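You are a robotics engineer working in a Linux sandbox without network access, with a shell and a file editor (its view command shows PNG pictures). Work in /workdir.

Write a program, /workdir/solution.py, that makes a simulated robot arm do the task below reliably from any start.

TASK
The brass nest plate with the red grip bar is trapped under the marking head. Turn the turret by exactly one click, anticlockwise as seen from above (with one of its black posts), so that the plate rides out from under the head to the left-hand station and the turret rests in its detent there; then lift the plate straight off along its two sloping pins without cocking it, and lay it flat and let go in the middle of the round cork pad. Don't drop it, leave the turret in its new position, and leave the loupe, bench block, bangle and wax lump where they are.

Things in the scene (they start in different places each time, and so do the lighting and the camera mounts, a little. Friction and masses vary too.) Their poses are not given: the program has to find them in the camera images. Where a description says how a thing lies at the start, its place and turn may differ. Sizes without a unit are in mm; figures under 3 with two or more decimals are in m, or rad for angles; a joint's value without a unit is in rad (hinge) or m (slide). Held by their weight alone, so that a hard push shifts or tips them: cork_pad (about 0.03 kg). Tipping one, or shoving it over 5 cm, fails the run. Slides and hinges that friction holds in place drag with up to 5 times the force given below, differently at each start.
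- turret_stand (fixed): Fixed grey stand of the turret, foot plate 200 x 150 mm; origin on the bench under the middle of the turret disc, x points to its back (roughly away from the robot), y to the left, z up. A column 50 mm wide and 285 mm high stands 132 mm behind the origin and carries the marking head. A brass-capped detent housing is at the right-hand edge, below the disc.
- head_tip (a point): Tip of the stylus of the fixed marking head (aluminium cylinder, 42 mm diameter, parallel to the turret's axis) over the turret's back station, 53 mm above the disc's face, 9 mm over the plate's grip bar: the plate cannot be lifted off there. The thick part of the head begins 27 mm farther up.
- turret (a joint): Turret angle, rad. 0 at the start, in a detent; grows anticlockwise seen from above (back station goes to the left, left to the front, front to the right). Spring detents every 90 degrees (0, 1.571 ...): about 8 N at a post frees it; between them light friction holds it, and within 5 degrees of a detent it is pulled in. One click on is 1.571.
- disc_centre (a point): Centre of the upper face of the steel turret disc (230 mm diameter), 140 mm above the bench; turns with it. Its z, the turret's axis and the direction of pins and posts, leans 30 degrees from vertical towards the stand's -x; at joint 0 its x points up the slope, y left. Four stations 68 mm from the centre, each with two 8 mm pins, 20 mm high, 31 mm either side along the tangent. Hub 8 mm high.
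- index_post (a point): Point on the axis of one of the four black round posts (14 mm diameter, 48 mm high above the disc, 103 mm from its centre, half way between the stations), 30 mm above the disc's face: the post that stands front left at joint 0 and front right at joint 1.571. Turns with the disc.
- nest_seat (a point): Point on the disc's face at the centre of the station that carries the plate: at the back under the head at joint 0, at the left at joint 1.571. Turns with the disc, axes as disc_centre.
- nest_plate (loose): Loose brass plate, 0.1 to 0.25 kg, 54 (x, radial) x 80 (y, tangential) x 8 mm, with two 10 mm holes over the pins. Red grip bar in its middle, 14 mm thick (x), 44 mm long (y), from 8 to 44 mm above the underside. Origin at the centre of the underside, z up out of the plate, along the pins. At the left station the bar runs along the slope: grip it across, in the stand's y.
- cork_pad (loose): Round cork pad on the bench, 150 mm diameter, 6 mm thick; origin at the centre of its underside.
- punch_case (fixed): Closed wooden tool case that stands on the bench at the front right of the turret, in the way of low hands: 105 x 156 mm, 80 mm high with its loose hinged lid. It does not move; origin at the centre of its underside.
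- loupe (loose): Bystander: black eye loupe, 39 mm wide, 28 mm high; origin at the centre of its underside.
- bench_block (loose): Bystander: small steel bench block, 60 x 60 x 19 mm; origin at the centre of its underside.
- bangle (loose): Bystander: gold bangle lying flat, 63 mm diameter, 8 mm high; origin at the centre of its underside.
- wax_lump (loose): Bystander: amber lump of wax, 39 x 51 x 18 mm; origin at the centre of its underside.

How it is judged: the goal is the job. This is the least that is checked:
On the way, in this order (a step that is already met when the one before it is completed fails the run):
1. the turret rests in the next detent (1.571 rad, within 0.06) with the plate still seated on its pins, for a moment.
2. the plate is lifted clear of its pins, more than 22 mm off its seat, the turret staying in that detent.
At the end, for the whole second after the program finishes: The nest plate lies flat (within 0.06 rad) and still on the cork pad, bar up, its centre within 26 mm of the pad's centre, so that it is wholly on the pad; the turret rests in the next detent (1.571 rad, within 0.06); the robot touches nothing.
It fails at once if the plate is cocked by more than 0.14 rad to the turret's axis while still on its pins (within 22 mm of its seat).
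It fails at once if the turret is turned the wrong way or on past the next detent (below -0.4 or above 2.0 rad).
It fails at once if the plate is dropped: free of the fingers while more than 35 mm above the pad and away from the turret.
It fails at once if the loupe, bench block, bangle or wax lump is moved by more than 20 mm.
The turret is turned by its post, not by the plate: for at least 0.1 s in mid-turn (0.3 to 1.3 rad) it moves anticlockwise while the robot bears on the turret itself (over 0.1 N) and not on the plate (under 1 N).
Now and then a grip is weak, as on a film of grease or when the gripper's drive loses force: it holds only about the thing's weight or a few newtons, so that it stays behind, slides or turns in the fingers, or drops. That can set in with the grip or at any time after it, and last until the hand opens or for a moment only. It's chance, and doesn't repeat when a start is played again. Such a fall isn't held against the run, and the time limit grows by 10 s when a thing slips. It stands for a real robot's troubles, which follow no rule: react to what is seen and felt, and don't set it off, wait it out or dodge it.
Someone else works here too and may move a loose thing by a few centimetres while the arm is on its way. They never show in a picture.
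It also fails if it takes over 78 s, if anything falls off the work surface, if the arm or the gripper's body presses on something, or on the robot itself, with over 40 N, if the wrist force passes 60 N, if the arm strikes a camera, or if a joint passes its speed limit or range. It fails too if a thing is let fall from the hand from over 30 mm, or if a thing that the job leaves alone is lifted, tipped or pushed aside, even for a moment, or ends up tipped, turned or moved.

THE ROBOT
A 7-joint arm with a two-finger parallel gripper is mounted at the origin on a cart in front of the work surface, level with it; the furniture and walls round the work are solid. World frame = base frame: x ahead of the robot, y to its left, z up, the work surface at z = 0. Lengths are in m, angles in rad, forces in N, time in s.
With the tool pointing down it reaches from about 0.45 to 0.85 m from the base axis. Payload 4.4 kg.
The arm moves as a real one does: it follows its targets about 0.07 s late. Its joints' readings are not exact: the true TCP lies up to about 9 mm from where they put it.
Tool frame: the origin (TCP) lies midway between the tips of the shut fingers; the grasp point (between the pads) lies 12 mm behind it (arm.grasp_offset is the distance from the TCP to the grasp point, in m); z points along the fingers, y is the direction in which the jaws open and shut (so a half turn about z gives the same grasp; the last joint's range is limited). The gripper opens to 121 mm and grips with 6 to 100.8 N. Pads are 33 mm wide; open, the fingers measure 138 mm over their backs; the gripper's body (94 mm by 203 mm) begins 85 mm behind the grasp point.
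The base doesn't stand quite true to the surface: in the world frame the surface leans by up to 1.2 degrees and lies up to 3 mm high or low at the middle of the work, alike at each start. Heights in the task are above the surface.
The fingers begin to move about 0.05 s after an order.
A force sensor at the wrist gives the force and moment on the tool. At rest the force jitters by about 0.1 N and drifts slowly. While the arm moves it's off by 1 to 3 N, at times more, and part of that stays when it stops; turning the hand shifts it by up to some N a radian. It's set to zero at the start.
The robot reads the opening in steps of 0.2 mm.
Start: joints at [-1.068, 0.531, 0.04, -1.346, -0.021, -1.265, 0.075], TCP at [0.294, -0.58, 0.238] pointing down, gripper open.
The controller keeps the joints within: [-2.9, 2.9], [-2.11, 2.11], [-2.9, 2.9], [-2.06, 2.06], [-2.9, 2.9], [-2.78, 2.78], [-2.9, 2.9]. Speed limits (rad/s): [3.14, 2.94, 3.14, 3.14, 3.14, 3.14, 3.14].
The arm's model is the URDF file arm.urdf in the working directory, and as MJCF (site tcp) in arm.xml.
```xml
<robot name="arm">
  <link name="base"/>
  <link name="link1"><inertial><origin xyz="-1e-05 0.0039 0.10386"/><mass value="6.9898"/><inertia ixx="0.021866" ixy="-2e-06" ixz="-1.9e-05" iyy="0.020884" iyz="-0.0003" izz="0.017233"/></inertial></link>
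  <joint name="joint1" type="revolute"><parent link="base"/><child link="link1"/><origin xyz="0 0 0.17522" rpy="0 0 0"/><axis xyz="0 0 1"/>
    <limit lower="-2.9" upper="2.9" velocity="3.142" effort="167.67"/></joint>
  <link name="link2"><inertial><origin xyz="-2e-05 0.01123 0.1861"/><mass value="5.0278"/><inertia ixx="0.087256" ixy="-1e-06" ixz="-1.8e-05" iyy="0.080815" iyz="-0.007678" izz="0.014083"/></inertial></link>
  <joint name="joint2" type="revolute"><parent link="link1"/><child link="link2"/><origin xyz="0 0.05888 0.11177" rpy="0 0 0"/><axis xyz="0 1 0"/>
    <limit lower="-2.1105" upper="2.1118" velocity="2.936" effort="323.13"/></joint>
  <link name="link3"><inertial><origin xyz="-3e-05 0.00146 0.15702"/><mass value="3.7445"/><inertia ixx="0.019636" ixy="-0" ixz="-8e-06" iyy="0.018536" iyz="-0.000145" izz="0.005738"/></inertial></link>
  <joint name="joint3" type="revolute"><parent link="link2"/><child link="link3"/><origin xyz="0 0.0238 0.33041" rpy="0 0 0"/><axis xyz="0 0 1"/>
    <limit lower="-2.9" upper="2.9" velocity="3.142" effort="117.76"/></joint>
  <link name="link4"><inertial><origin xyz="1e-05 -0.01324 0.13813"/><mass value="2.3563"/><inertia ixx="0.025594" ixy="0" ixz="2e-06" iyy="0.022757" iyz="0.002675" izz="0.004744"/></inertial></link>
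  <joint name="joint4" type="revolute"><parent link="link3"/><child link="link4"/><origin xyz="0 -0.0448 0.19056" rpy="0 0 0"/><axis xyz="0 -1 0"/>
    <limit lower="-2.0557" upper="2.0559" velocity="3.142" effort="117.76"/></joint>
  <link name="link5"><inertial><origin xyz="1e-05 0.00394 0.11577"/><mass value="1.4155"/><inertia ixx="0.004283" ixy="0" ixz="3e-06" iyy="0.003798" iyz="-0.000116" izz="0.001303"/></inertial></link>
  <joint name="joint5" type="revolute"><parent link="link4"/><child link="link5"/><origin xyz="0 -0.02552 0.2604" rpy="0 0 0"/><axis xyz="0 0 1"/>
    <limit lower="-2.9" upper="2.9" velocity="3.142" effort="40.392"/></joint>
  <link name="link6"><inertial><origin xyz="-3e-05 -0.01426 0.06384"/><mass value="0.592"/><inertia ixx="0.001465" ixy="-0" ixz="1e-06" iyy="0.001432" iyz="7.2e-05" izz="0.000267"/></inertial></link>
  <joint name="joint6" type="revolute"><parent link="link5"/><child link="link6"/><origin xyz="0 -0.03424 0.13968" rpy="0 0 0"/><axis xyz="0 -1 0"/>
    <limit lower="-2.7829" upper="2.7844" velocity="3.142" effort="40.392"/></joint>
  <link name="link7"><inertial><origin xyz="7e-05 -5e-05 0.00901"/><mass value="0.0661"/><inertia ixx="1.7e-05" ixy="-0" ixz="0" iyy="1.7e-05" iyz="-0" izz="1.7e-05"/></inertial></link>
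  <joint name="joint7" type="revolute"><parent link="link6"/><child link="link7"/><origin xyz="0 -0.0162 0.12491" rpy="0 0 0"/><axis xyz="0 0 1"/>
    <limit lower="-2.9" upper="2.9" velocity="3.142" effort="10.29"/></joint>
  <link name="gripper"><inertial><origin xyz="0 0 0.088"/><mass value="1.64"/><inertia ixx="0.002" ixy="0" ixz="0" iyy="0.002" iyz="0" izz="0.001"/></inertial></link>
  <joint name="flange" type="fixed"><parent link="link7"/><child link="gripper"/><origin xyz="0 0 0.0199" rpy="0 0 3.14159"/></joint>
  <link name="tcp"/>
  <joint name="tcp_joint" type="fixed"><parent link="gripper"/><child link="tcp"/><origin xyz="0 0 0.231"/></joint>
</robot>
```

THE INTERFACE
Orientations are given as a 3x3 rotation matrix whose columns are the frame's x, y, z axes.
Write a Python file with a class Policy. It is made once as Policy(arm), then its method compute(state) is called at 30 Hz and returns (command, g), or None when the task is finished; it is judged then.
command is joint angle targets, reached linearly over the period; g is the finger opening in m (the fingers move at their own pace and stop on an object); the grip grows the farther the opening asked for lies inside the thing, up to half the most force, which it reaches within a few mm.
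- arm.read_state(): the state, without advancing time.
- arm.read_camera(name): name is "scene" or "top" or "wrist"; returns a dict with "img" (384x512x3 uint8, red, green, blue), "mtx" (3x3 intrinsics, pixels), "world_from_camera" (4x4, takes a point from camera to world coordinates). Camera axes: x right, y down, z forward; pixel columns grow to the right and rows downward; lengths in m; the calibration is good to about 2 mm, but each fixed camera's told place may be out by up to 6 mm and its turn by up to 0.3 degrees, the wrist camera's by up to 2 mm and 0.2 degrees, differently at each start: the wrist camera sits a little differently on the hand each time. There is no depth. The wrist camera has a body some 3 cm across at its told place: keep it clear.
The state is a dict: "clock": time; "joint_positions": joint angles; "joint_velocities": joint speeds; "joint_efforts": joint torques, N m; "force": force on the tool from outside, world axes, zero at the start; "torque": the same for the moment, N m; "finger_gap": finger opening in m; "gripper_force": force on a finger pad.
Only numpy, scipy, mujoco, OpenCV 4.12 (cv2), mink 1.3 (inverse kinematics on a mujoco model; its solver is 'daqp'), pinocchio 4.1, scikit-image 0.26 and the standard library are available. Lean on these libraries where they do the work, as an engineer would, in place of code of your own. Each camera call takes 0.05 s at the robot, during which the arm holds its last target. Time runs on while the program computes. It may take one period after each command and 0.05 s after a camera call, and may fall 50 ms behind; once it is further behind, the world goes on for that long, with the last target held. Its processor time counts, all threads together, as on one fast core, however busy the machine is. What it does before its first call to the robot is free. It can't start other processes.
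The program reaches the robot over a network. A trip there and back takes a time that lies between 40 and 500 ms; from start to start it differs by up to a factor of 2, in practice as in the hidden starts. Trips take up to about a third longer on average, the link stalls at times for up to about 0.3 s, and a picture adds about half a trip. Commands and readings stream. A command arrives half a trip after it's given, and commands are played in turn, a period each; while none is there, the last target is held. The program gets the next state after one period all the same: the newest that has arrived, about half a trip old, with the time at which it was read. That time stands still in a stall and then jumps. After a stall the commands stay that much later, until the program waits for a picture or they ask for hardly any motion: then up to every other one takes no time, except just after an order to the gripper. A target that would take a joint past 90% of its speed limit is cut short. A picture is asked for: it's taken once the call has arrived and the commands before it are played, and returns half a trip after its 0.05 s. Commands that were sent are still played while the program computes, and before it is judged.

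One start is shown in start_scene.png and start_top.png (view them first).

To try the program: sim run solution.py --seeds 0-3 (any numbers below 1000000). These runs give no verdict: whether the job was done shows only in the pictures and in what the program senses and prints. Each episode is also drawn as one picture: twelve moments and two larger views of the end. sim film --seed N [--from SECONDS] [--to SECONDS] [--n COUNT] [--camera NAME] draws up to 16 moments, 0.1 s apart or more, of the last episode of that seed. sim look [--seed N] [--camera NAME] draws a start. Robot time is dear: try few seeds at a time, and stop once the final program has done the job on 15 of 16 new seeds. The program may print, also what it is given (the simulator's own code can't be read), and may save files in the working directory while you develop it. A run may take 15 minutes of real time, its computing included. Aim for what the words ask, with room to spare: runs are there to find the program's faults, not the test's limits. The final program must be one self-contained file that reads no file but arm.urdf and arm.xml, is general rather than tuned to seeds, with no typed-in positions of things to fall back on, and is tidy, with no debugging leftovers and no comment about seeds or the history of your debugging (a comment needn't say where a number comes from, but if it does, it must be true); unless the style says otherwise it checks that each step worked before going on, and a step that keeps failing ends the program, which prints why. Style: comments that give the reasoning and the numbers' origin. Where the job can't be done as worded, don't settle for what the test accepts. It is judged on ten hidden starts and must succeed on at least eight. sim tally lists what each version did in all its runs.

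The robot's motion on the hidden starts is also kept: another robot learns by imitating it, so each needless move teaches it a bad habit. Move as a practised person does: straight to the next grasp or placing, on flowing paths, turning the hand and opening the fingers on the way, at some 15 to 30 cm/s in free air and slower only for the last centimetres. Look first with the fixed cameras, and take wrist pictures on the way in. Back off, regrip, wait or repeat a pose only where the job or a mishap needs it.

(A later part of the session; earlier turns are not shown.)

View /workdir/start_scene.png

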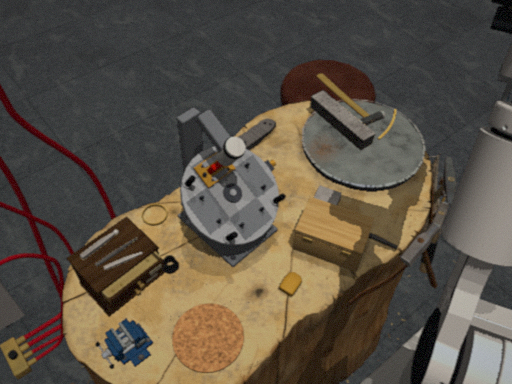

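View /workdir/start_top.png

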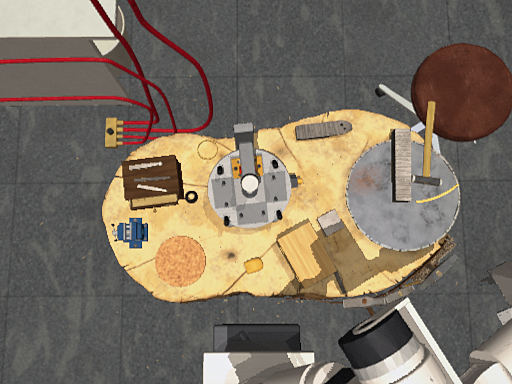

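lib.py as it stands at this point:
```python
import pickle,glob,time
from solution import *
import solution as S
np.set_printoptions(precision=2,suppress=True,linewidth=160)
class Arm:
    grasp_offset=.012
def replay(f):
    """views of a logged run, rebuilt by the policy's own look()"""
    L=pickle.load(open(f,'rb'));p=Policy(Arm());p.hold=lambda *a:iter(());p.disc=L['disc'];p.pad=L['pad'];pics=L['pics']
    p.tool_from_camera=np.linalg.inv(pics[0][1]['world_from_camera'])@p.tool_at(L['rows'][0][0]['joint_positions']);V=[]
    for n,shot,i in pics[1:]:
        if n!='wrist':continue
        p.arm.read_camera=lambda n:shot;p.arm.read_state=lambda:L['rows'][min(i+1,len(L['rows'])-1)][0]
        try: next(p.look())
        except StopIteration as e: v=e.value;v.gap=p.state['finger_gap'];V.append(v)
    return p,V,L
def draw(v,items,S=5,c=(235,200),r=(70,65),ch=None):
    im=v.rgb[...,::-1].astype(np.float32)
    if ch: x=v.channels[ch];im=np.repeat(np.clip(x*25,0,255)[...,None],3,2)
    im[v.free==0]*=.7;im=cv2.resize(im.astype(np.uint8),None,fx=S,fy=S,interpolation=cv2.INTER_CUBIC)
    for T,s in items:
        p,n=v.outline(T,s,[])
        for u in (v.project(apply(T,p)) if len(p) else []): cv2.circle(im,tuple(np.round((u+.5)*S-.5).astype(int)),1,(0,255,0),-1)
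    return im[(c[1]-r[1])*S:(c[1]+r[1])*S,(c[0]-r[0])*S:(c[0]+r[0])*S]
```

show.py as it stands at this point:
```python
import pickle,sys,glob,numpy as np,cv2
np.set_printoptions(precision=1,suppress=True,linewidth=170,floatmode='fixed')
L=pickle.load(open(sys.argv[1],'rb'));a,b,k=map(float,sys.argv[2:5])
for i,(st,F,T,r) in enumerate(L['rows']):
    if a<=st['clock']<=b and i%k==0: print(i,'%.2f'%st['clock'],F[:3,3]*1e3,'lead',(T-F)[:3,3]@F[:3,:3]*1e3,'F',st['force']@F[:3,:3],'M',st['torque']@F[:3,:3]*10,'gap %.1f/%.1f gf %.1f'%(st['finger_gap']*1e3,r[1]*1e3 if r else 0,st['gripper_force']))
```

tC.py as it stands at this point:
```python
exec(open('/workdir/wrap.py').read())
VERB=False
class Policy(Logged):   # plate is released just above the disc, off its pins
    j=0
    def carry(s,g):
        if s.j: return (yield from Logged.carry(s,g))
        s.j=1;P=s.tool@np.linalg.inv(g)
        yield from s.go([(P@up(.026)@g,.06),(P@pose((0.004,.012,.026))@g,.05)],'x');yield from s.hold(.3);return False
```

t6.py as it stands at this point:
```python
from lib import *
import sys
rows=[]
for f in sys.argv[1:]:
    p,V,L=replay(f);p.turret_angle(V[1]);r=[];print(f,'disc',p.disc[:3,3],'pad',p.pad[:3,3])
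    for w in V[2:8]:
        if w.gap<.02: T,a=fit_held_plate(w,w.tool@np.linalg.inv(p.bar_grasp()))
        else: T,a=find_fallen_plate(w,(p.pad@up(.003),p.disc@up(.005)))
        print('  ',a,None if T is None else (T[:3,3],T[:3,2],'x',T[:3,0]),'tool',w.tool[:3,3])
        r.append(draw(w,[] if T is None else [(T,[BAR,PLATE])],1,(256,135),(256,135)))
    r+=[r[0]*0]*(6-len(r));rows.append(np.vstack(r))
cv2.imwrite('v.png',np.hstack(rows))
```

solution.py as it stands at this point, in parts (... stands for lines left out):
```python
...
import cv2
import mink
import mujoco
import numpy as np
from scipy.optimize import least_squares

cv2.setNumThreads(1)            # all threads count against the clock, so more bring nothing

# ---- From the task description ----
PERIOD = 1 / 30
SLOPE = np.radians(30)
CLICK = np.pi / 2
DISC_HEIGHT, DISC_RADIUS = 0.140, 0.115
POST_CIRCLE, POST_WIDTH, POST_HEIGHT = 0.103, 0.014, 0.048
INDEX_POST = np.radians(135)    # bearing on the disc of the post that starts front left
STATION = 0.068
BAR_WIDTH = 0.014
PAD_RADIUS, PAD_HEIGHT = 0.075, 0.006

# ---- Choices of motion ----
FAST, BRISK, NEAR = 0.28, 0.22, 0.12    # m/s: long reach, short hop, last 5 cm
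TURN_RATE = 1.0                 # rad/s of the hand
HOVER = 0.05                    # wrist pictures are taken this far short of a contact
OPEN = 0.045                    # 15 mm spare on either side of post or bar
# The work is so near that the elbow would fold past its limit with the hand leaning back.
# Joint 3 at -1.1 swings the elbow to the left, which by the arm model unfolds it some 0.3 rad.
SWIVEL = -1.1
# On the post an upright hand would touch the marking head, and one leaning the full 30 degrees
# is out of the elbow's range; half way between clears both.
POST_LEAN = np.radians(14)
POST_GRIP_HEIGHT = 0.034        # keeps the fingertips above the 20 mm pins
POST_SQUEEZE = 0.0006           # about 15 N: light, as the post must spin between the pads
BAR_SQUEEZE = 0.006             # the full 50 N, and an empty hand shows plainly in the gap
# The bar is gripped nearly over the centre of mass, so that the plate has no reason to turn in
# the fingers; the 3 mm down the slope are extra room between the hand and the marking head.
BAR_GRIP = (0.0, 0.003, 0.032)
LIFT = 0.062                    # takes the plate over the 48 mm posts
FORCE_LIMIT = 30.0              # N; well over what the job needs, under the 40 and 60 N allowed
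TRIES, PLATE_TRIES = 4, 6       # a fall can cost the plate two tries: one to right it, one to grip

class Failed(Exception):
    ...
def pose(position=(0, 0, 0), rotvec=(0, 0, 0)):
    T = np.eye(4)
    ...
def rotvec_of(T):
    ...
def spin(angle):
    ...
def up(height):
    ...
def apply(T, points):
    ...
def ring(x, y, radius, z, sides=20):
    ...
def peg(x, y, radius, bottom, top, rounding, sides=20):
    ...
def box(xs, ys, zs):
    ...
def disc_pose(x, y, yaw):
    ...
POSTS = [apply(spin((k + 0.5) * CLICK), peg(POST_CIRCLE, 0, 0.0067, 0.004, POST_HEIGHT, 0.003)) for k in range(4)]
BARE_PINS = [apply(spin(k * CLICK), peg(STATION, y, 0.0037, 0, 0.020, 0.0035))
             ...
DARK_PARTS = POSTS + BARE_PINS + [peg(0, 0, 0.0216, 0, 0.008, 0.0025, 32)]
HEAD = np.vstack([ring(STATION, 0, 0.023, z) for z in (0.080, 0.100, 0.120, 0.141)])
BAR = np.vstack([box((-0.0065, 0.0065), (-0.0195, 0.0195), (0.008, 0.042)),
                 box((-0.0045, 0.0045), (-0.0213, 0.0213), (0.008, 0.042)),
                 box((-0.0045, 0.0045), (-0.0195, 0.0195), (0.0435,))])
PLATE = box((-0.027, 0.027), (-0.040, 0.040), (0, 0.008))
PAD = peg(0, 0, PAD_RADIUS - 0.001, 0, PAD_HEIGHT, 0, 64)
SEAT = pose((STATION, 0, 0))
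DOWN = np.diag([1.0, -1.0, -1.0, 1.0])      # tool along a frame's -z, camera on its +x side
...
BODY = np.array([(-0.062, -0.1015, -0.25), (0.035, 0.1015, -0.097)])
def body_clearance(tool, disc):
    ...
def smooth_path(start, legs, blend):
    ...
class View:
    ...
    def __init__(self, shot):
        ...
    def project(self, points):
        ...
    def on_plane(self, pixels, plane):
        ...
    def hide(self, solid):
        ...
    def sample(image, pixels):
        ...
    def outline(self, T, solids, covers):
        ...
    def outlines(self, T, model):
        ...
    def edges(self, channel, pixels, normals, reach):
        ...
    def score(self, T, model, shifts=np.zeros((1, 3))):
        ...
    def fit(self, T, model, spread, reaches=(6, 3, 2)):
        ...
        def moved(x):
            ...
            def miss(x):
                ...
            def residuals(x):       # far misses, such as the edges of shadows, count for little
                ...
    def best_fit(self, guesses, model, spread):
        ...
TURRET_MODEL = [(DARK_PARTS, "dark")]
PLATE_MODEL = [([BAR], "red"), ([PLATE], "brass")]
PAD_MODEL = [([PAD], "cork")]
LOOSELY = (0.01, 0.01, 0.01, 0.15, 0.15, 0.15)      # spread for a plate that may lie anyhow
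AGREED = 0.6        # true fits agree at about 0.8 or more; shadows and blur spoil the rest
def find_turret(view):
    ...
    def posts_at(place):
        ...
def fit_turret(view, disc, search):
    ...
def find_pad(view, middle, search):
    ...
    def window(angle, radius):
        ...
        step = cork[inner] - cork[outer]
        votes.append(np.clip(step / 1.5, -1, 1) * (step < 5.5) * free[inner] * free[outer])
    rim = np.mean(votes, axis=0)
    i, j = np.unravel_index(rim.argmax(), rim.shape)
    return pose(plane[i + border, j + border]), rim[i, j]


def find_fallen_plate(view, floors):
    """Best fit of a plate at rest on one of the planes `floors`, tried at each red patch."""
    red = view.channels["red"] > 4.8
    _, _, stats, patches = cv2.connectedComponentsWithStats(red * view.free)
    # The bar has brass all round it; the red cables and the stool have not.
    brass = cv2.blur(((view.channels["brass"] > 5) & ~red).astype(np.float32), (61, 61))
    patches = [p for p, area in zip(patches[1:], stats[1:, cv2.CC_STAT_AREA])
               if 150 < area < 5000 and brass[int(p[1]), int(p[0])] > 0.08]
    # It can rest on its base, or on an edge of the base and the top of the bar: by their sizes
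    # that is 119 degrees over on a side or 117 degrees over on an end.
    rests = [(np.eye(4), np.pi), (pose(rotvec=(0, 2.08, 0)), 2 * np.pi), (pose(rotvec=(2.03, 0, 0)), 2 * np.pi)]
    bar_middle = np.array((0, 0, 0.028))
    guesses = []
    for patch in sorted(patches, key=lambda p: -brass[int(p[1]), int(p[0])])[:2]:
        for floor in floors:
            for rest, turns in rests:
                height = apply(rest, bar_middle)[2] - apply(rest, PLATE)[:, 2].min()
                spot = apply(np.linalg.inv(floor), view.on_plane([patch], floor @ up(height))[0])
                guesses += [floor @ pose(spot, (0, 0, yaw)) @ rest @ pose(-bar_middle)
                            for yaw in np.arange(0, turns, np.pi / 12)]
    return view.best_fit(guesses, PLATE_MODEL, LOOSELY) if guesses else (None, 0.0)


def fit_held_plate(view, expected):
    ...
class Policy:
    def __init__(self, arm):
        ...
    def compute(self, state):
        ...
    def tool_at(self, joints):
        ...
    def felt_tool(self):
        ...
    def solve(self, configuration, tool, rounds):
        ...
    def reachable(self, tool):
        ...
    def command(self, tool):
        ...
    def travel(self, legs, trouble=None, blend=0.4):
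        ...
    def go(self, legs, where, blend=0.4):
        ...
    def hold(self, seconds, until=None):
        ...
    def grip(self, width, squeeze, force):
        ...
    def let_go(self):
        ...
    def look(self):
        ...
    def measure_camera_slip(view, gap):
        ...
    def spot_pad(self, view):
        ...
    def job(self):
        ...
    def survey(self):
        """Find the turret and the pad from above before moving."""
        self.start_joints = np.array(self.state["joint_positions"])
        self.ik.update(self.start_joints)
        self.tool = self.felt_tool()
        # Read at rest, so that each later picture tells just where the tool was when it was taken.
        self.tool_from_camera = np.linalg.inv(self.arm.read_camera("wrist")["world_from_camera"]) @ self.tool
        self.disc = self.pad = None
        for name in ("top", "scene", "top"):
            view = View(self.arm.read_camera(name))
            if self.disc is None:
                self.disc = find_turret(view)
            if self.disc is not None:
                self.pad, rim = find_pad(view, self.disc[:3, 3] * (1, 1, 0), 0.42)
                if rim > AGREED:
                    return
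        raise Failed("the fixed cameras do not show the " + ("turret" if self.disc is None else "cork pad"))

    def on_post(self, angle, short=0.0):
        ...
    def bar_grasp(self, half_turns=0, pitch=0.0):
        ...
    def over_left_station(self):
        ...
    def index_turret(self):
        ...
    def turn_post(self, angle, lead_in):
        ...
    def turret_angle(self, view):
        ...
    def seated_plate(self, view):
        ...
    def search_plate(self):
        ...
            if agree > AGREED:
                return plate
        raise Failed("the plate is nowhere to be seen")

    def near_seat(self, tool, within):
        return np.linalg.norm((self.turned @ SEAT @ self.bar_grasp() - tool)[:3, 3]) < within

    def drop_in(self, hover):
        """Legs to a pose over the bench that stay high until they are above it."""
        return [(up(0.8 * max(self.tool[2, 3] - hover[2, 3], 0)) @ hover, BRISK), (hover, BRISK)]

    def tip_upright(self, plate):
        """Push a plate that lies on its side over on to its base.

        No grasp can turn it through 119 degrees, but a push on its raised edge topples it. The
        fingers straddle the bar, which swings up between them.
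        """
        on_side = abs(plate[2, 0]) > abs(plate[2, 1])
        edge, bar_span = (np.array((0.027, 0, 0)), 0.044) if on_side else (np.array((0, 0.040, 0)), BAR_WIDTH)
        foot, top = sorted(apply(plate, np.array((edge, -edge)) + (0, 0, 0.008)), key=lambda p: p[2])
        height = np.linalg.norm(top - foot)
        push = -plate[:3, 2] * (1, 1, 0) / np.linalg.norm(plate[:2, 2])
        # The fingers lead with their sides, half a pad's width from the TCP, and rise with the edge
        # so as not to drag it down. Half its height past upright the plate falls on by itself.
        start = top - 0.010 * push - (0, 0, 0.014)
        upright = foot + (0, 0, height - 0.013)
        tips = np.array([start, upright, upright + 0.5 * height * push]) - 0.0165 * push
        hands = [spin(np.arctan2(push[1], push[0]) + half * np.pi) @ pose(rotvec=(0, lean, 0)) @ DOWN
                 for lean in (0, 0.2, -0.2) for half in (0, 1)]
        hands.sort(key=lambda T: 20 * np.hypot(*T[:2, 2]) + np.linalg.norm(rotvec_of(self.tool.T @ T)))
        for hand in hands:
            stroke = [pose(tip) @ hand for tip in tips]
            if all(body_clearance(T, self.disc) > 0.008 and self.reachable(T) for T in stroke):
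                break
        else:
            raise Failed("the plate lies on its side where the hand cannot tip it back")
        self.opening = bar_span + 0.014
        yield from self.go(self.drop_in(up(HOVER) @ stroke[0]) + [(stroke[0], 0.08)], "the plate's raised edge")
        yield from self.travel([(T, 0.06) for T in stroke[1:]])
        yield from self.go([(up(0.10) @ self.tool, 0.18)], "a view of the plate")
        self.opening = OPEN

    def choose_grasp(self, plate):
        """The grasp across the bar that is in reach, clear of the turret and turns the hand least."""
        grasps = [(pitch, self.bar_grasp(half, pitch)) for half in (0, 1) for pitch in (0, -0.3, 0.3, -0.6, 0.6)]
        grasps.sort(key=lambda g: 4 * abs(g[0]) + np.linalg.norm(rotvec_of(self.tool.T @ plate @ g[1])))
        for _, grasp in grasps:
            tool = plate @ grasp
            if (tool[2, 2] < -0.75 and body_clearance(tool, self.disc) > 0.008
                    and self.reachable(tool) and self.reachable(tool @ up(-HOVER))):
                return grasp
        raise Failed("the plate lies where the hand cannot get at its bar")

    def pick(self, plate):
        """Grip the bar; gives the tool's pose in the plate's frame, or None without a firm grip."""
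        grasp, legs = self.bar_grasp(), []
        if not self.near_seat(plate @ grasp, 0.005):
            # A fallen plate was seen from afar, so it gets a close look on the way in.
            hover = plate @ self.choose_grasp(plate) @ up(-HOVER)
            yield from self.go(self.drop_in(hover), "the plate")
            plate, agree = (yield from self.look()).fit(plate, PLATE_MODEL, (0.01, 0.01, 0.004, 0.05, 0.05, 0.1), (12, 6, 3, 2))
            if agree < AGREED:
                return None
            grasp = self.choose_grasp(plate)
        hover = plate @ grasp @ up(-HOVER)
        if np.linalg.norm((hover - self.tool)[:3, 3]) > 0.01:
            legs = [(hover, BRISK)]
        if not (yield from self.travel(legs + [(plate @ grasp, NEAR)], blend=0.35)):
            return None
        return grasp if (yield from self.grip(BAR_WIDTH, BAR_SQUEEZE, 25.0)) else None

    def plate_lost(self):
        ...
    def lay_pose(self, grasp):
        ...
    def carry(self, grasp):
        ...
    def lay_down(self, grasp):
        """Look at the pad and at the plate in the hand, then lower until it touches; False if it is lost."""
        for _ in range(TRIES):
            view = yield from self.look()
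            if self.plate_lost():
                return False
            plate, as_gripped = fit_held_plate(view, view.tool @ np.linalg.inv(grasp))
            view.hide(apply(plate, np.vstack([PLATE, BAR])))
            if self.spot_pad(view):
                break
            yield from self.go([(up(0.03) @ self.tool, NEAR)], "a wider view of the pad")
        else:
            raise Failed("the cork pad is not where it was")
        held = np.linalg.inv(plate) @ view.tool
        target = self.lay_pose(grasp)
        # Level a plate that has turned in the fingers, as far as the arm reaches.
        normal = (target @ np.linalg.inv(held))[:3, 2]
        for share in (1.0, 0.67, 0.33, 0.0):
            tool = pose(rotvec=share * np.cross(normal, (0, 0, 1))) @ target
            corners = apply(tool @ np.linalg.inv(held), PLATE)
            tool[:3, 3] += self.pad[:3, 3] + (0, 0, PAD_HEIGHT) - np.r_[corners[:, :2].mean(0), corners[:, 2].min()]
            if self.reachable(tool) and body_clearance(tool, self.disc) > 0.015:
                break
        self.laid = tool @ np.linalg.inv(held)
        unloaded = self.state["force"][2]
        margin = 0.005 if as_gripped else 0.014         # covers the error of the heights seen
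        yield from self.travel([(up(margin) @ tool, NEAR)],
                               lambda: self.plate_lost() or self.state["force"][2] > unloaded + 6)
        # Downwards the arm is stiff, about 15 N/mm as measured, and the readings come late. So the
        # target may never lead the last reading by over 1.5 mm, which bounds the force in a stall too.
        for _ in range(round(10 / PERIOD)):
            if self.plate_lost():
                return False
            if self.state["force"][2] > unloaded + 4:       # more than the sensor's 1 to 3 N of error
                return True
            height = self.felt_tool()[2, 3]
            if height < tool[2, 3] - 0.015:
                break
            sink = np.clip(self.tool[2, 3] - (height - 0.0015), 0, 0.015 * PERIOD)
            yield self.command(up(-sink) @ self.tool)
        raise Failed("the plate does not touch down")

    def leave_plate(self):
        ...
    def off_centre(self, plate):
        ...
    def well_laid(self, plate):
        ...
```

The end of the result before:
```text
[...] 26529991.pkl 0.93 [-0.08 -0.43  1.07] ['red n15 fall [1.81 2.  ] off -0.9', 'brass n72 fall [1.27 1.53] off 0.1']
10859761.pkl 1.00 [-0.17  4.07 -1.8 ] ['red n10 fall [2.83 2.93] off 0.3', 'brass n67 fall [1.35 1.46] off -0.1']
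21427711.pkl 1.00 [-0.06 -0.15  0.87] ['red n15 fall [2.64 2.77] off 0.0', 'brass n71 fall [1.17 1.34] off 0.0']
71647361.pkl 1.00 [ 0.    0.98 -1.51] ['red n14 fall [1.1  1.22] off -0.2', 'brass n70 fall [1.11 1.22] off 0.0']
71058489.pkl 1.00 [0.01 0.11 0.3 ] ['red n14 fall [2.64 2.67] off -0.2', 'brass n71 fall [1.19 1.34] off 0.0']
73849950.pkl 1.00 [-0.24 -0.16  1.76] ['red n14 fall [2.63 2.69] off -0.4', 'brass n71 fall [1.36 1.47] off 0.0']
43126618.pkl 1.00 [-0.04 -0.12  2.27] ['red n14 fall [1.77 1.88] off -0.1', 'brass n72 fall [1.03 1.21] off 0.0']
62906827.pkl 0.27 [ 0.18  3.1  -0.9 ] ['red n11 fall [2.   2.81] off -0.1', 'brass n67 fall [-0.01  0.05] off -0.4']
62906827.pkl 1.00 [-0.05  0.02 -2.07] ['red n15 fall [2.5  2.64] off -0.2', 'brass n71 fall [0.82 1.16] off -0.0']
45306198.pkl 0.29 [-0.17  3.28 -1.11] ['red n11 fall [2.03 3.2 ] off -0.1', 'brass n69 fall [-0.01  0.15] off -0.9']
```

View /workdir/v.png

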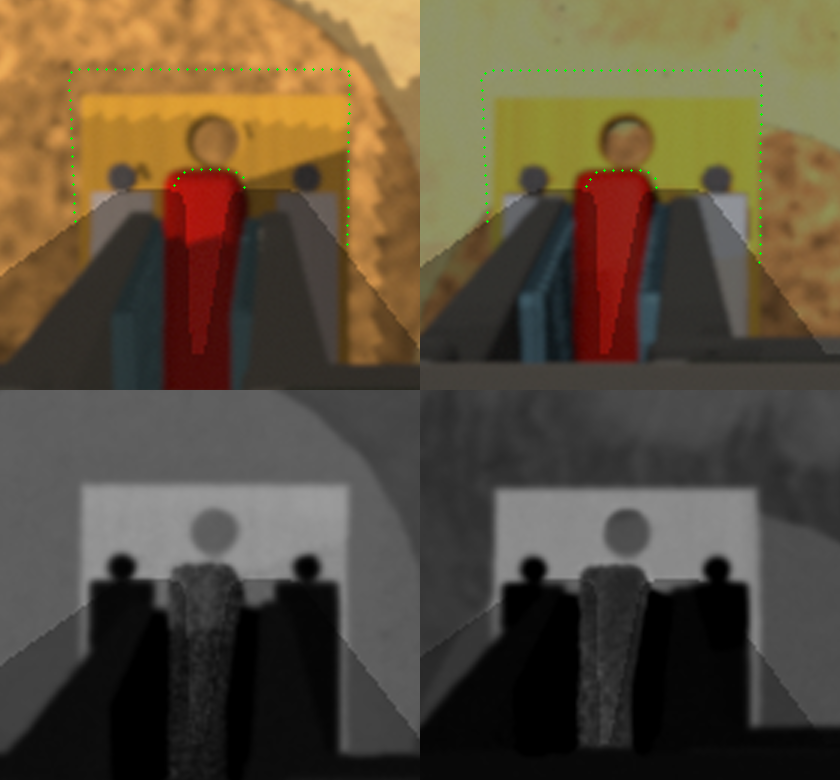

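```bash
cd /workdir; python3 - <<'E'
from lib import *
for f in ('logs/1799215278262906827.pkl','logs/1799215278445306198.pkl'):
    p,V,L=replay(f);k=[i for i,w in enumerate(V) if w.gap<.02][0];w=V[k];print(w.tool[:3,2])
    for pit in(-.3,.3,0):
        H=w.tool@np.linalg.inv(p.bar_grasp(0,pit));T,a=w.fit(H,PLATE_MODEL,(0.001, 0.002, 0.002, 0.005, 0.005, 0.01));T,ok=fit_held_plate(w,H);E=np.linalg.inv(H)@T;print(pit,a,ok,E[:3,3]*1e3,np.degrees(rotvec_of(E)),T[:3,3]*1e3,[len(o[0]) for o in w.outlines(H,PLATE_MODEL)])
    w.hide(apply(T,np.vstack([PLATE,BAR])));print(p.spot_pad(w),p.pad[:3,3]*1e3)
    e=V[k+1];T,a=find_fallen_plate(e,(p.pad@up(.003),));print(T[:3,3]*1e3,T[:3,0],e.tool[:3,0])
E
python3 show.py logs/1799215278262906827.pkl 17.5 24 6 | cut -c1-140
```

```text
[ 0.26 -0.13 -0.96]
-0.3 1.0 True [-0.05 -0.51 -0.35] [-0.07  0.03 -0.07] [406.18 209.24  62.39] [11, 61]
0.3 0.19047619047619047 False [-0.11 18.18  3.67] [34.13  0.08 -0.1 ] [406.12 209.2   62.78] [20, 78]
0 0.2727272727272727 False [-0.11  9.13  0.45] [16.94  0.06 -0.11] [406.12 209.2   62.78] [14, 71]
True [424.81 226.15   8.13]
[427.22 237.69  16.28] [0.51 0.86 0.01] [ 0.85 -0.43  0.29]
[ 0.29 -0.02 -0.96]
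-0.3 1.0 True [-0.34 -0.03 -1.77] [0.15 0.04 0.03] [457.05 198.63  58.84] [11, 62]
0.3 0.20253164556962025 False [-0.34 19.56  2.52] [34.91  0.05  0.03] [457.   198.64  58.93] [20, 79]
0 0.29411764705882354 False [-0.34 10.11 -1.05] [17.72  0.06  0.02] [457.   198.64  58.93] [14, 71]
True [425.95 184.71   5.36]
[425.94 185.98  15.24] [0.45 0.89 0.02] [ 0.85 -0.43  0.3 ]
486 17.68 [417.2 205.2 108.2] lead [-17.7   2.1  20.1] F [-1.2  0.0  1.3] M [ 0.6 -6.5  0.0] gap 13.8/8.0 gf 50.4
492 17.88 [406.3 208.4  84.3] lead [-0.9  0.2  1.6] F [-2.0 -0.0  2.7] M [ 0.3 -7.5 -0.1] gap 13.8/8.0 gf 50.4
498 18.28 [405.9 209.1  83.3] lead [-0.3 -0.8  3.3] F [-0.7 -0.1  1.2] M [ 0.5 -6.2 -0.0] gap 13.8/8.0 gf 50.4
504 18.49 [406.8 209.6  80.6] lead [-1.5 -9.3 17.2] F [-0.9  0.7  0.3] M [-0.3 -6.3  0.0] gap 13.8/8.0 gf 50.4
510 18.70 [414.8 216.5  63.3] lead [ -2.0 -10.1  18.4] F [-1.1 -0.4  0.4] M [ 0.5 -6.1 -0.0] gap 13.8/8.0 gf 50.4
516 18.90 [423.2 222.9  44.2] lead [-1.2 -3.7  4.1] F [-0.5 -0.6  1.7] M [ 1.1 -6.1  0.1] gap 13.8/8.0 gf 50.4
522 19.09 [425.0 225.3  39.5] lead [-0.9 -0.8  1.3] F [-0.8 -0.1  1.2] M [ 0.6 -6.4  0.0] gap 13.8/8.0 gf 50.4
528 19.28 [425.1 226.9  38.6] lead [-0.3  0.7  1.5] F [-0.6 -0.5  1.1] M [ 0.6 -6.2 -0.0] gap 13.8/8.0 gf 50.4
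534 19.48 [425.1 226.9  37.5] lead [-0.3  0.7  1.5] F [-0.9  0.3 -0.7] M [ 0.7 -6.3  0.3] gap 14.0/8.0 gf 10.1
540 19.70 [425.3 226.8  36.2] lead [-0.5  0.7  1.4] F [-0.1 -0.7 -1.1] M [ 3.1 -4.7  0.4] gap 14.0/8.0 gf 9.8
546 19.90 [425.1 226.4  34.8] lead [-0.5  0.3  1.4] F [ 0.1 -1.2 -1.1] M [ 3.1 -4.7  0.1] gap 14.0/8.0 gf 9.8
552 20.10 [425.0 226.2  33.4] lead [-0.5  0.1  1.4] F [-0.4 -1.0 -1.1] M [ 3.2 -4.9  0.2] gap 14.0/8.0 gf 9.8
558 20.30 [424.9 226.2  31.9] lead [-0.5  0.0  1.4] F [-0.2 -0.8 -1.0] M [ 3.2 -4.7  0.3] gap 14.0/8.0 gf 9.8
564 20.50 [424.9 226.2  30.4] lead [-0.4  0.0  1.4] F [ 0.0 -0.9 -1.3] M [ 3.5 -4.7  0.2] gap 14.0/8.0 gf 9.8
570 20.69 [424.9 226.2  29.0] lead [-0.5  0.0  1.4] F [-0.1 -1.0 -1.5] M [ 3.3 -4.7  0.1] gap 14.0/8.0 gf 9.8
576 20.89 [424.9 226.2  27.5] lead [-0.5 -0.0  1.4] F [ 0.0 -1.1 -1.4] M [ 3.1 -4.8  0.1] gap 14.0/8.0 gf 9.8
582 21.09 [425.0 226.1  26.0] lead [-0.5 -0.0  1.4] F [-0.2 -1.0 -1.3] M [ 3.1 -4.8  0.2] gap 14.0/8.0 gf 9.8
588 21.30 [425.0 225.9  24.6] lead [-0.5 -0.2  0.7] F [ 1.7  0.7 -8.7] M [ 0.1 -1.1  0.9] gap 14.0/45.0 gf 11.2
594 21.50 [425.1 224.5  24.5] lead [-1.1 -1.4  0.1] F [  3.7   4.3 -11.7] M [-9.9  2.8 -0.3] gap 25.4/45.0 gf 6.0
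600 21.69 [425.1 224.1  24.6] lead [ -1.2  -1.7 -15.5] F [  2.8   4.0 -10.3] M [-7.2  1.1  0.2] gap 44.3/45.0 gf 5.4
606 21.90 [420.1 225.2  37.3] lead [ -0.3  -2.7 -34.7] F [0.1 0.4 1.2] M [ 0.9 -5.3  0.0] gap 45.0/45.0 gf 0.1
612 22.09 [411.9 230.9  68.6] lead [ -0.1  -1.6 -13.1] F [-0.0  0.4 -1.1] M [ 0.3 -5.3  0.0] gap 45.0/45.0 gf 0.0
618 22.29 [408.8 233.5  80.5] lead [ 0.2 -0.6 -0.6] F [-0.3 -0.2 -0.2] M [ 0.3 -5.1 -0.1] gap 45.0/45.0 gf 0.0
624 22.70 [409.0 233.6  80.6] lead [ 0.1 -0.4 -0.6] F [-0.4 -0.3 -0.1] M [ 0.5 -5.0 -0.1] gap 45.0/45.0 gf 0.0
630 22.92 [409.1 233.8  80.8] lead [ 0.0 -0.2 -3.1] F [-0.4 -0.1 -0.1] M [ 0.4 -5.1 -0.0] gap 45.0/45.0 gf 0.0
636 23.12 [408.3 233.3  83.9] lead [ -0.4  -0.9 -28.8] F [0.0 0.3 1.5] M [ 0.4 -5.1 -0.1] gap 45.0/45.0 gf 0.0
642 23.32 [400.7 237.1 112.0] lead [ -0.6  -1.0 -17.6] F [ 0.8 -0.4 -0.7] M [ 0.3 -5.1 -0.0] gap 45.0/45.0 gf 0.0
648 23.51 [395.8 241.0 128.6] lead [ 0.4  0.2 -0.2] F [-0.2 -0.1 -1.1] M [ 0.4 -5.2 -0.0] gap 45.0/45.0 gf 0.0
```

```bash
cd /workdir; python3 - <<'E'
s=open('solution.py').read()
def rep(a,b):
    global s
    assert s.count(a)==1,a
    s=s.replace(a,b)
a=s.index("        for _ in range(round(10 / PERIOD)):");b=s.index("            sink = np.clip")
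s=s[:a]+'''        for _ in range(round(10 / PERIOD)):
            if self.plate_lost():
                return False
            height, support = self.felt_tool()[2, 3], self.state["force"][2] - unloaded
            if support > 4:                 # more than the sensor's 1 to 3 N of error
                return True
            # In a weak grip the plate slides instead of pushing back: the pad only takes its weight, 1 N or more.
            if height < tool[2, 3] - 0.002 and (support > 0.8 or self.state["gripper_force"] < FIRM):
                return True
            if height < tool[2, 3] - 0.015:
                break
'''+s[b:]
rep("BAR_SQUEEZE, 25.0)","BAR_SQUEEZE, FIRM)")
rep("# The bar is gripped nearly","FIRM = 25.0                     # N on a pad; half of that full grip\n# The bar is gripped nearly")
rep('''pose(rotvec=(0, lean, 0)) @ DOWN
                 for lean in (0, 0.2, -0.2) for half in (0, 1)]''','''pose(rotvec=(roll, lean, 0)) @ DOWN
                 for roll in (0, 0.2, -0.2) for lean in (0, 0.25, -0.25) for half in (0, 1)]''')
rep("if all(body_clearance(T, self.disc) > 0.008 and self.reachable(T) for T in stroke):","if all(self.has_room(T) for T in stroke):")
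rep('''            if (tool[2, 2] < -0.75 and body_clearance(tool, self.disc) > 0.008
                    and self.reachable(tool) and self.reachable(tool @ up(-HOVER))):''','''            if tool[2, 2] < -0.75 and self.has_room(tool) and self.has_room(tool @ up(-HOVER)):''')
rep('''    def drop_in(self, hover):''','''    def has_room(self, tool):
        """Whether a pose at a fallen plate is in reach and clear of the turret and the tall chest."""
        underside = apply(tool, box(*np.linspace(BODY[0], BODY[1], 12).T[:2], BODY[1, 2:]))
        low = underside[:, 2] < CHEST_HEIGHT + 0.005
        on_chest = self.overview.sample(self.chest, self.overview.project(underside)) > 0
        return not (low & on_chest).any() and body_clearance(tool, self.disc) > 0.008 and self.reachable(tool)

    def drop_in(self, hover):''')
rep('''                if rim > AGREED:
                    return
''','''                if rim > AGREED:
                    self.overview, self.chest = view, find_dark_wood(view, self.pad)
                    return
''')
rep('''def find_fallen_plate(''','''def find_dark_wood(view, pad):
    """Mask of large dark brown areas: the chest beside the pad, which is tall enough to stop the hand."""
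    view.hide(apply(pad, PAD))          # cork in shadow has the same colour
    mask = ((view.channels["cork"] > 5) & (view.rgb.max(2) < 150)) * view.free
    mask = cv2.morphologyEx(mask, cv2.MORPH_OPEN, np.ones((4, 4), np.uint8))
    return cv2.dilate(cv2.morphologyEx(mask, cv2.MORPH_CLOSE, np.ones((15, 15), np.uint8)), np.ones((5, 5), np.uint8))


def find_fallen_plate(''')
rep("# ---- Choices of motion ----","CHEST_HEIGHT = 0.125            # not in the task; measured with the two fixed cameras\n\n# ---- Choices of motion ----")
s=s.replace("PAD_RADIUS, PAD_HEIGHT = 0.075, 0.006\n\nCHEST","PAD_RADIUS, PAD_HEIGHT = 0.075, 0.006\nCHEST").replace("# ---- From the task description ----","# ---- Sizes, from the task description unless noted ----")
open('solution.py','w').write(s)
E
python3 - <<'E'
from lib import *
r=[];sc=[]
for f in sorted(glob.glob('logs/*'))[2:]:
    L=pickle.load(open(f,'rb'));v=View(L['pics'][1][1]);D=find_turret(v);P,rim=find_pad(v,D[:3,3]*(1,1,0),.42);m=find_dark_wood(v,P);im=v.rgb[...,::-1].copy();im[m>0,0]=255;r.append(im[100:310,80:380]);sc.append(rim)
print(np.array(sc))
cv2.imwrite('v.png',np.vstack([np.hstack(r[i:i+5]) for i in(0,5,10)]))
E
sim run tC.py --seeds 22,25,26,27
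```

View /workdir/v.png

```text
[1.   1.   1.   1.   1.   0.98 1.   1.   1.   0.98 0.92 0.98 1.   0.98 0.99 0.99 0.95 1.   0.96]
seed 22: ran (26.64 s, 0.45 s of it while the program computed)
  peaks (forces smoothed over 0.04 s; joint_speed as a share of its limit): {'wrist_N': 13.73, 'joint_speed': 0.4}
  printed:
      grip True 12.991181463003159 [2.5 4.  2.6] [-0.6 -0.5  0.3]
      grip True 50.39884328842163 [-0.2  0.1 -0.1] [-0.1 -0.3  0.2]
    Lost the grip on the plate.
    The plate lies on its side; tipping it back.
    The plate lies on its side; tipping it back.
    The plate lies on its side; tipping it back.
    Giving up: the plate lies on its side where the hand cannot tip it back
    /workdir/logs/1799215447209134787.pkl
seed 25: stopped at 16.98 s: the force at the wrist passed 60 N (16.98 s, 0.08 s of it while the program computed)
  peaks (forces smoothed over 0.04 s; joint_speed as a share of its limit): {'wrist_N': 60.39, 'joint_speed': 0.33}
  printed:
      grip True 7.122203037142754 [-0.1  4.5  2.3] [-0.1 -0.4  0.1]
      grip True 50.39988398551941 [0.1 0.1 1.1] [-0.3 -0.3  0.2]
    Lost the grip on the plate.
    /workdir/logs/1799215447254311839.pkl
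    Giving up: bumped into something on the way to the plate
    /workdir/logs/1799215447254311839.pkl
seed 26: ran (22.02 s, 0.1 s of it while the program computed)
  peaks (forces smoothed over 0.04 s; joint_speed as a share of its limit): {'wrist_N': 18.4, 'joint_speed': 0.42}
  printed:
      grip True 2.8252847492694855 [-0.   5.6  2.2] [-0.2 -0.3  0.2]
      grip True 50.39932429790497 [-0.1  0.4  0.2] [-0.1 -0.4  0.3]
    Lost the grip on the plate.
      grip True 50.36347210407257 [-0.2 -0.2  0.8] [ 0.1 -0.5  0.2]
      touch err -0.5
    Done: the plate lies 1 mm from the pad's centre.
    /workdir/logs/1799215447677910452.pkl
seed 27: ran (23.17 s, 0.1 s of it while the program computed)
  peaks (forces smoothed over 0.04 s; joint_speed as a share of its limit): {'wrist_N': 19.38, 'joint_speed': 0.32}; upsets: ['cork_pad was moved 32 mm at 3.2 s']
  printed:
      grip True 2.7358118444681168 [-0.3  3.4  0.7] [ 0.1  0.3 -0.1]
      grip True 50.39934575557709 [-1.  -0.4  0.6] [-0.2 -0.2  0.2]
    Lost the grip on the plate.
      grip True 50.39745390415192 [ 0.1 -0.9 -0.1] [-0.2 -0.6  0.2]
      touch err 0.9
    Done: the plate lies 1 mm from the pad's centre.
    /workdir/logs/1799215447863932365.pkl
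seed 22 drawn, picture: /workdir/pics/film_37_22.png
seed 25 drawn, picture: /workdir/pics/film_37_25.png
seed 26 drawn, picture: /workdir/pics/film_37_26.png
seed 27 drawn, picture: /workdir/pics/film_37_27.png
4 run
```

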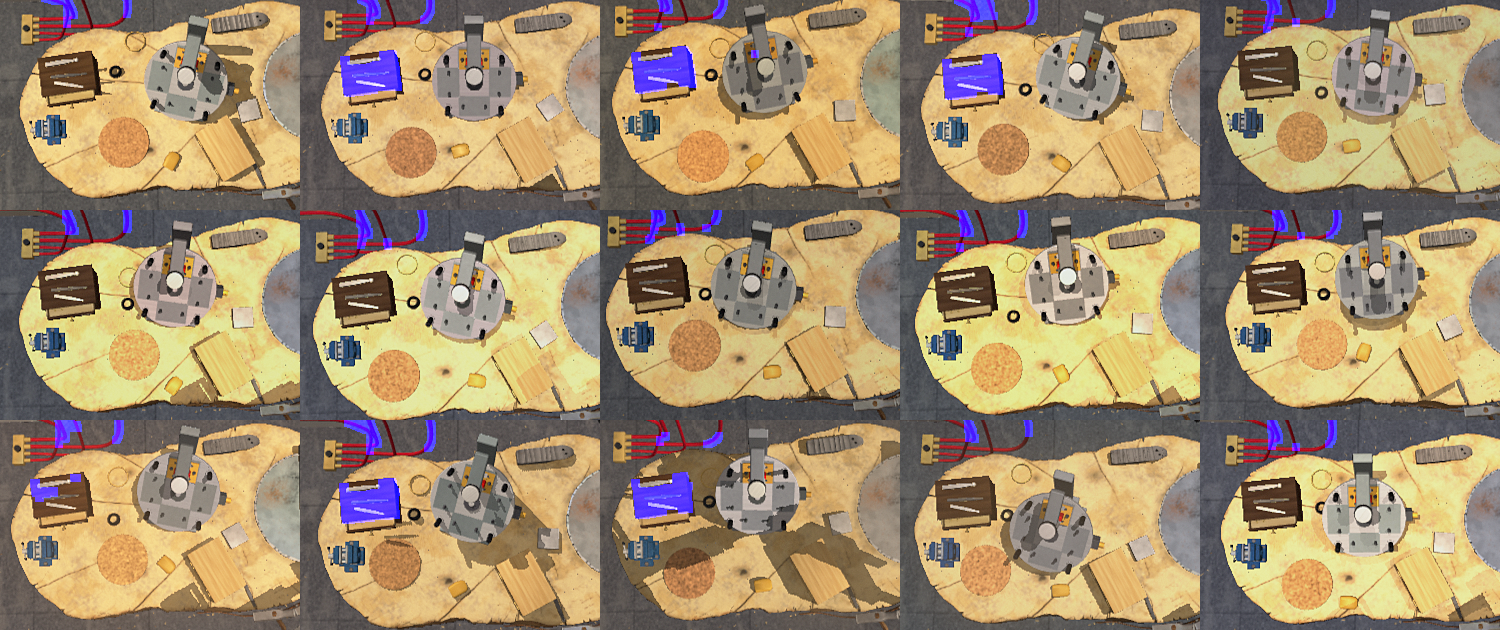

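```bash
cd /workdir; python3 t6.py logs/1799215447209134787.pkl; python3 show.py logs/1799215447209134787.pkl 17 20 3 | cut -c1-140; sim film --seed 22 --from 17.6 --to 19.6 --n 12 --camera wrist
```

```text
logs/1799215447209134787.pkl disc [0.59 0.04 0.14] pad [0.41 0.21 0.  ]
   0.0 None tool [0.52 0.11 0.22]
   0.9014084507042254 (array([0.48, 0.22, 0.03]), array([-0.93, -0.  , -0.36]), 'x', array([ 0.36,  0.03, -0.93])) tool [0.41 0.21 0.22]
   0.8247422680412371 (array([0.53, 0.22, 0.03]), array([-0.86,  0.  , -0.52]), 'x', array([ 0.52,  0.02, -0.86])) tool [0.49 0.22 0.14]
   0.4479166666666667 (array([0.58, 0.22, 0.03]), array([-0.87, -0.03, -0.49]), 'x', array([ 0.49,  0.05, -0.87])) tool [0.55 0.22 0.14]
   0.9655172413793104 (array([0.58, 0.22, 0.03]), array([-0.87, -0.02, -0.49]), 'x', array([ 0.49,  0.04, -0.87])) tool [0.41 0.21 0.22]
480 17.05 [461.7 222.2  39.7] lead [ 9.5 -0.2 -1.0] F [-0.3  0.4  0.3] M [ 3.9 -1.0  0.0] gap 58.1/58.0 gf 0.2
483 17.12 [465.7 222.4  40.2] lead [11.6 -0.2 -0.6] F [-0.3  0.3  0.0] M [ 4.0 -0.8  0.1] gap 58.1/58.0 gf 0.2
486 17.25 [473.4 222.6  40.6] lead [ 9.9 -0.1 -0.1] F [-0.2  0.3 -0.1] M [ 3.9 -0.3  0.0] gap 58.1/58.0 gf 0.1
489 17.35 [478.3 222.7  40.7] lead [10.7 -0.0 -0.0] F [-0.4  0.2  0.3] M [ 3.9 -1.1  0.1] gap 58.1/58.0 gf 0.2
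492 17.45 [484.4 222.8  40.6] lead [ 8.7  0.1 -0.0] F [-0.8 -0.0  0.7] M [ 4.0 -0.7 -0.0] gap 58.1/58.0 gf 0.2
495 17.56 [490.5 222.7  40.6] lead [ 4.2 -0.0 -0.1] F [0.0 0.3 0.3] M [ 4.0 -0.4  0.0] gap 58.1/58.0 gf 0.2
498 17.65 [493.9 222.5  40.5] lead [ 0.9 -0.3 -0.2] F [0.7 0.2 0.1] M [3.8 0.6 0.0] gap 58.1/58.0 gf 0.0
501 17.75 [495.0 222.4  40.6] lead [-0.1 -0.1 -1.1] F [-0.3  0.2  0.1] M [ 3.8 -0.7  0.1] gap 58.1/58.0 gf 0.2
504 17.85 [494.9 222.5  40.6] lead [-0.1  1.2 -7.4] F [-0.5  0.1  0.0] M [ 3.9 -0.6  0.0] gap 58.1/58.0 gf 0.1
507 17.96 [494.7 221.9  41.9] lead [  0.2   3.1 -19.8] F [-0.4 -0.1  0.8] M [4.3 0.1 0.0] gap 58.1/58.0 gf 0.0
510 18.05 [494.5 221.3  48.8] lead [  0.3   4.8 -30.5] F [-0.4  0.0  1.9] M [ 4.0 -0.0  0.1] gap 58.1/58.0 gf 0.0
513 18.15 [494.6 221.7  64.2] lead [  0.2   5.6 -33.0] F [-0.7  0.2  0.6] M [ 3.9  0.0 -0.1] gap 58.1/58.0 gf 0.0
516 18.25 [495.0 222.4  83.2] lead [ -0.2   6.1 -31.8] F [-0.5  0.2  0.2] M [3.9 0.1 0.0] gap 58.1/58.0 gf 0.0
519 18.35 [495.2 222.9 101.0] lead [ -0.4   6.0 -29.2] F [ 0.4 -0.5  0.4] M [4.0 0.1 0.2] gap 58.1/58.0 gf 0.0
522 18.45 [495.1 222.7 117.9] lead [ -0.2   4.1 -20.6] F [ 0.3  1.0 -0.8] M [ 3.6 -0.2  0.0] gap 58.1/58.0 gf 0.0
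525 18.56 [495.3 223.1 134.0] lead [-0.4  1.6 -6.5] F [ 0.8  0.4 -2.0] M [ 3.3 -0.0  0.0] gap 58.1/58.0 gf 0.0
528 18.65 [495.4 223.3 140.7] lead [-0.5  0.5  0.1] F [ 0.1  0.4 -1.0] M [3.5 0.0 0.1] gap 58.1/45.0 gf 0.0
531 18.76 [495.1 223.1 141.4] lead [-0.2  0.1  0.7] F [ 0.3  0.0 -0.3] M [ 3.8  0.0 -0.0] gap 58.1/45.0 gf 0.0
534 18.85 [494.9 222.9 140.7] lead [-0.1  0.0  0.1] F [0.1 0.0 0.3] M [3.9 0.0 0.1] gap 50.3/45.0 gf 0.0
537 18.90 [494.9 222.8 140.5] lead [-0.1  0.0 -0.2] F [0.2 0.2 0.2] M [3.9 0.2 0.1] gap 46.9/45.0 gf 0.0
540 19.47 [494.9 222.7 140.4] lead [-0.3 -0.0 -0.0] F [ 0.1  0.3 -0.0] M [3.8 0.0 0.1] gap 45.0/58.0 gf 0.0
543 19.57 [494.8 222.8 140.4] lead [-3.1 -0.2  3.6] F [0.2 0.1 0.1] M [3.7 0.1 0.0] gap 46.2/58.0 gf 0.0
546 19.67 [493.7 222.4 139.6] lead [-7.2 -2.0 14.6] F [ 0.4  0.3 -1.2] M [ 3.6  0.5 -0.1] gap 55.4/58.0 gf 0.0
549 19.77 [489.9 221.9 133.3] lead [-6.7 -4.4 26.9] F [ 0.0  0.2 -1.6] M [3.5 0.4 0.1] gap 57.6/58.0 gf 0.0
552 19.87 [484.6 221.6 118.1] lead [-1.8 -5.0 29.2] F [-0.2  0.9 -1.3] M [ 3.7 -0.4  0.1] gap 58.1/58.0 gf 0.0
555 19.97 [481.8 221.2  98.1] lead [ 1.0 -3.9 21.2] F [0.3 0.5 0.8] M [ 3.8 -0.3  0.2] gap 58.1/58.0 gf 0.0
picture: /workdir/pics/part_0_22.png
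```

```bash
cd /workdir; python3 - <<'E'
s=open('solution.py').read()
def rep(a,b):
    global s
    assert s.count(a)==1,a
    s=s.replace(a,b)
rep("start = top - 0.010 * push - (0, 0, 0.014)","start = top - 0.006 * push - (0, 0, 0.032)")
rep("upright = foot + (0, 0, height - 0.013)","upright = foot + (0, 0, height - 0.011)")
a=s.index("    view.hide(apply(pad, PAD))  ");b=s.index("def find_fallen_plate")
s=s[:a]+'''    warmth, value = view.channels["cork"], view.rgb.max(2)
    bench = view.project(apply(pad, ring(0, 0, PAD_RADIUS + 0.012, 0, 60)))     # bare wood, in this light
    view.hide(apply(pad, PAD))          # cork in shadow has the same colour
    mask = view.free * ((warmth > np.median(view.sample(warmth, bench)) + 1.5)
                        & (value < 0.6 * view.sample(value, bench).max()))
    mask = cv2.morphologyEx(mask, cv2.MORPH_CLOSE, np.ones((13, 13), np.uint8))  # its drawer and the tools on it
    return cv2.dilate(cv2.morphologyEx(mask, cv2.MORPH_OPEN, np.ones((21, 21), np.uint8)), np.ones((7, 7), np.uint8))


'''+s[b:]
rep('''        underside = apply(tool, box(*np.linspace(BODY[0], BODY[1], 12).T[:2], BODY[1, 2:]))
        low = underside[:, 2] < CHEST_HEIGHT + 0.005
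        on_chest = self.overview.sample(self.chest, self.overview.project(underside)) > 0
''','''        underside = box(*np.linspace(BODY[0], BODY[1], 12).T[:2], BODY[1, 2:])
        fingers = box((-0.017, 0.017), (-0.04, 0.04), (0, -0.03, -0.06))
        hand = apply(tool, np.vstack([underside, fingers]))
        low = hand[:, 2] < CHEST_HEIGHT + 0.005
        on_chest = self.overview.sample(self.chest, self.overview.project(hand)) > 0
''')
open('solution.py','w').write(s)
E
python3 - <<'E'
from lib import *
r=[];sc=[]
for f in sorted(glob.glob('logs/*'))[2:]:
    L=pickle.load(open(f,'rb'));v=View(L['pics'][1][1]);D=find_turret(v);P,rim=find_pad(v,D[:3,3]*(1,1,0),.42);m=find_dark_wood(v,P);im=v.rgb[...,::-1].copy();im[m>0,0]=255;r.append(im[100:310,80:380]);sc.append(rim)
cv2.imwrite('v.png',np.vstack([np.hstack(r[i:i+5]) for i in(0,5,10,15)]))
E
sim run tC.py --seeds 22,25
```

View /workdir/v.png

```text
seed 22: ran (24.56 s, 0.35 s of it while the program computed)
  peaks (forces smoothed over 0.04 s; joint_speed as a share of its limit): {'wrist_N': 24.24, 'joint_speed': 0.4}
  printed:
      grip True 12.991181463003159 [2.5 4.  2.6] [-0.6 -0.5  0.3]
      grip True 50.39884328842163 [-0.2  0.1 -0.1] [-0.1 -0.3  0.2]
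    Lost the grip on the plate.
    The plate lies on its side; tipping it back.
    /workdir/logs/1799215585973313959.pkl
    The plate lies on its side; tipping it back.
    The plate lies on its side; tipping it back.
    Giving up: the plate lies on its side where the hand cannot tip it back
    /workdir/logs/1799215585973313959.pkl
seed 25: ran (16.52 s, 0.09 s of it while the program computed)
  peaks (forces smoothed over 0.04 s; joint_speed as a share of its limit): {'wrist_N': 13.16, 'joint_speed': 0.33}
  printed:
      grip True 7.122203037142754 [-0.1  4.5  2.3] [-0.1 -0.4  0.1]
      grip True 50.39988398551941 [0.1 0.1 1.1] [-0.3 -0.3  0.2]
    Lost the grip on the plate.
    Giving up: the plate lies where the hand cannot get at its bar
    /workdir/logs/1799215586054542027.pkl
seed 22 drawn, picture: /workdir/pics/film_39_22.png
seed 25 drawn, picture: /workdir/pics/film_39_25.png
2 run
```

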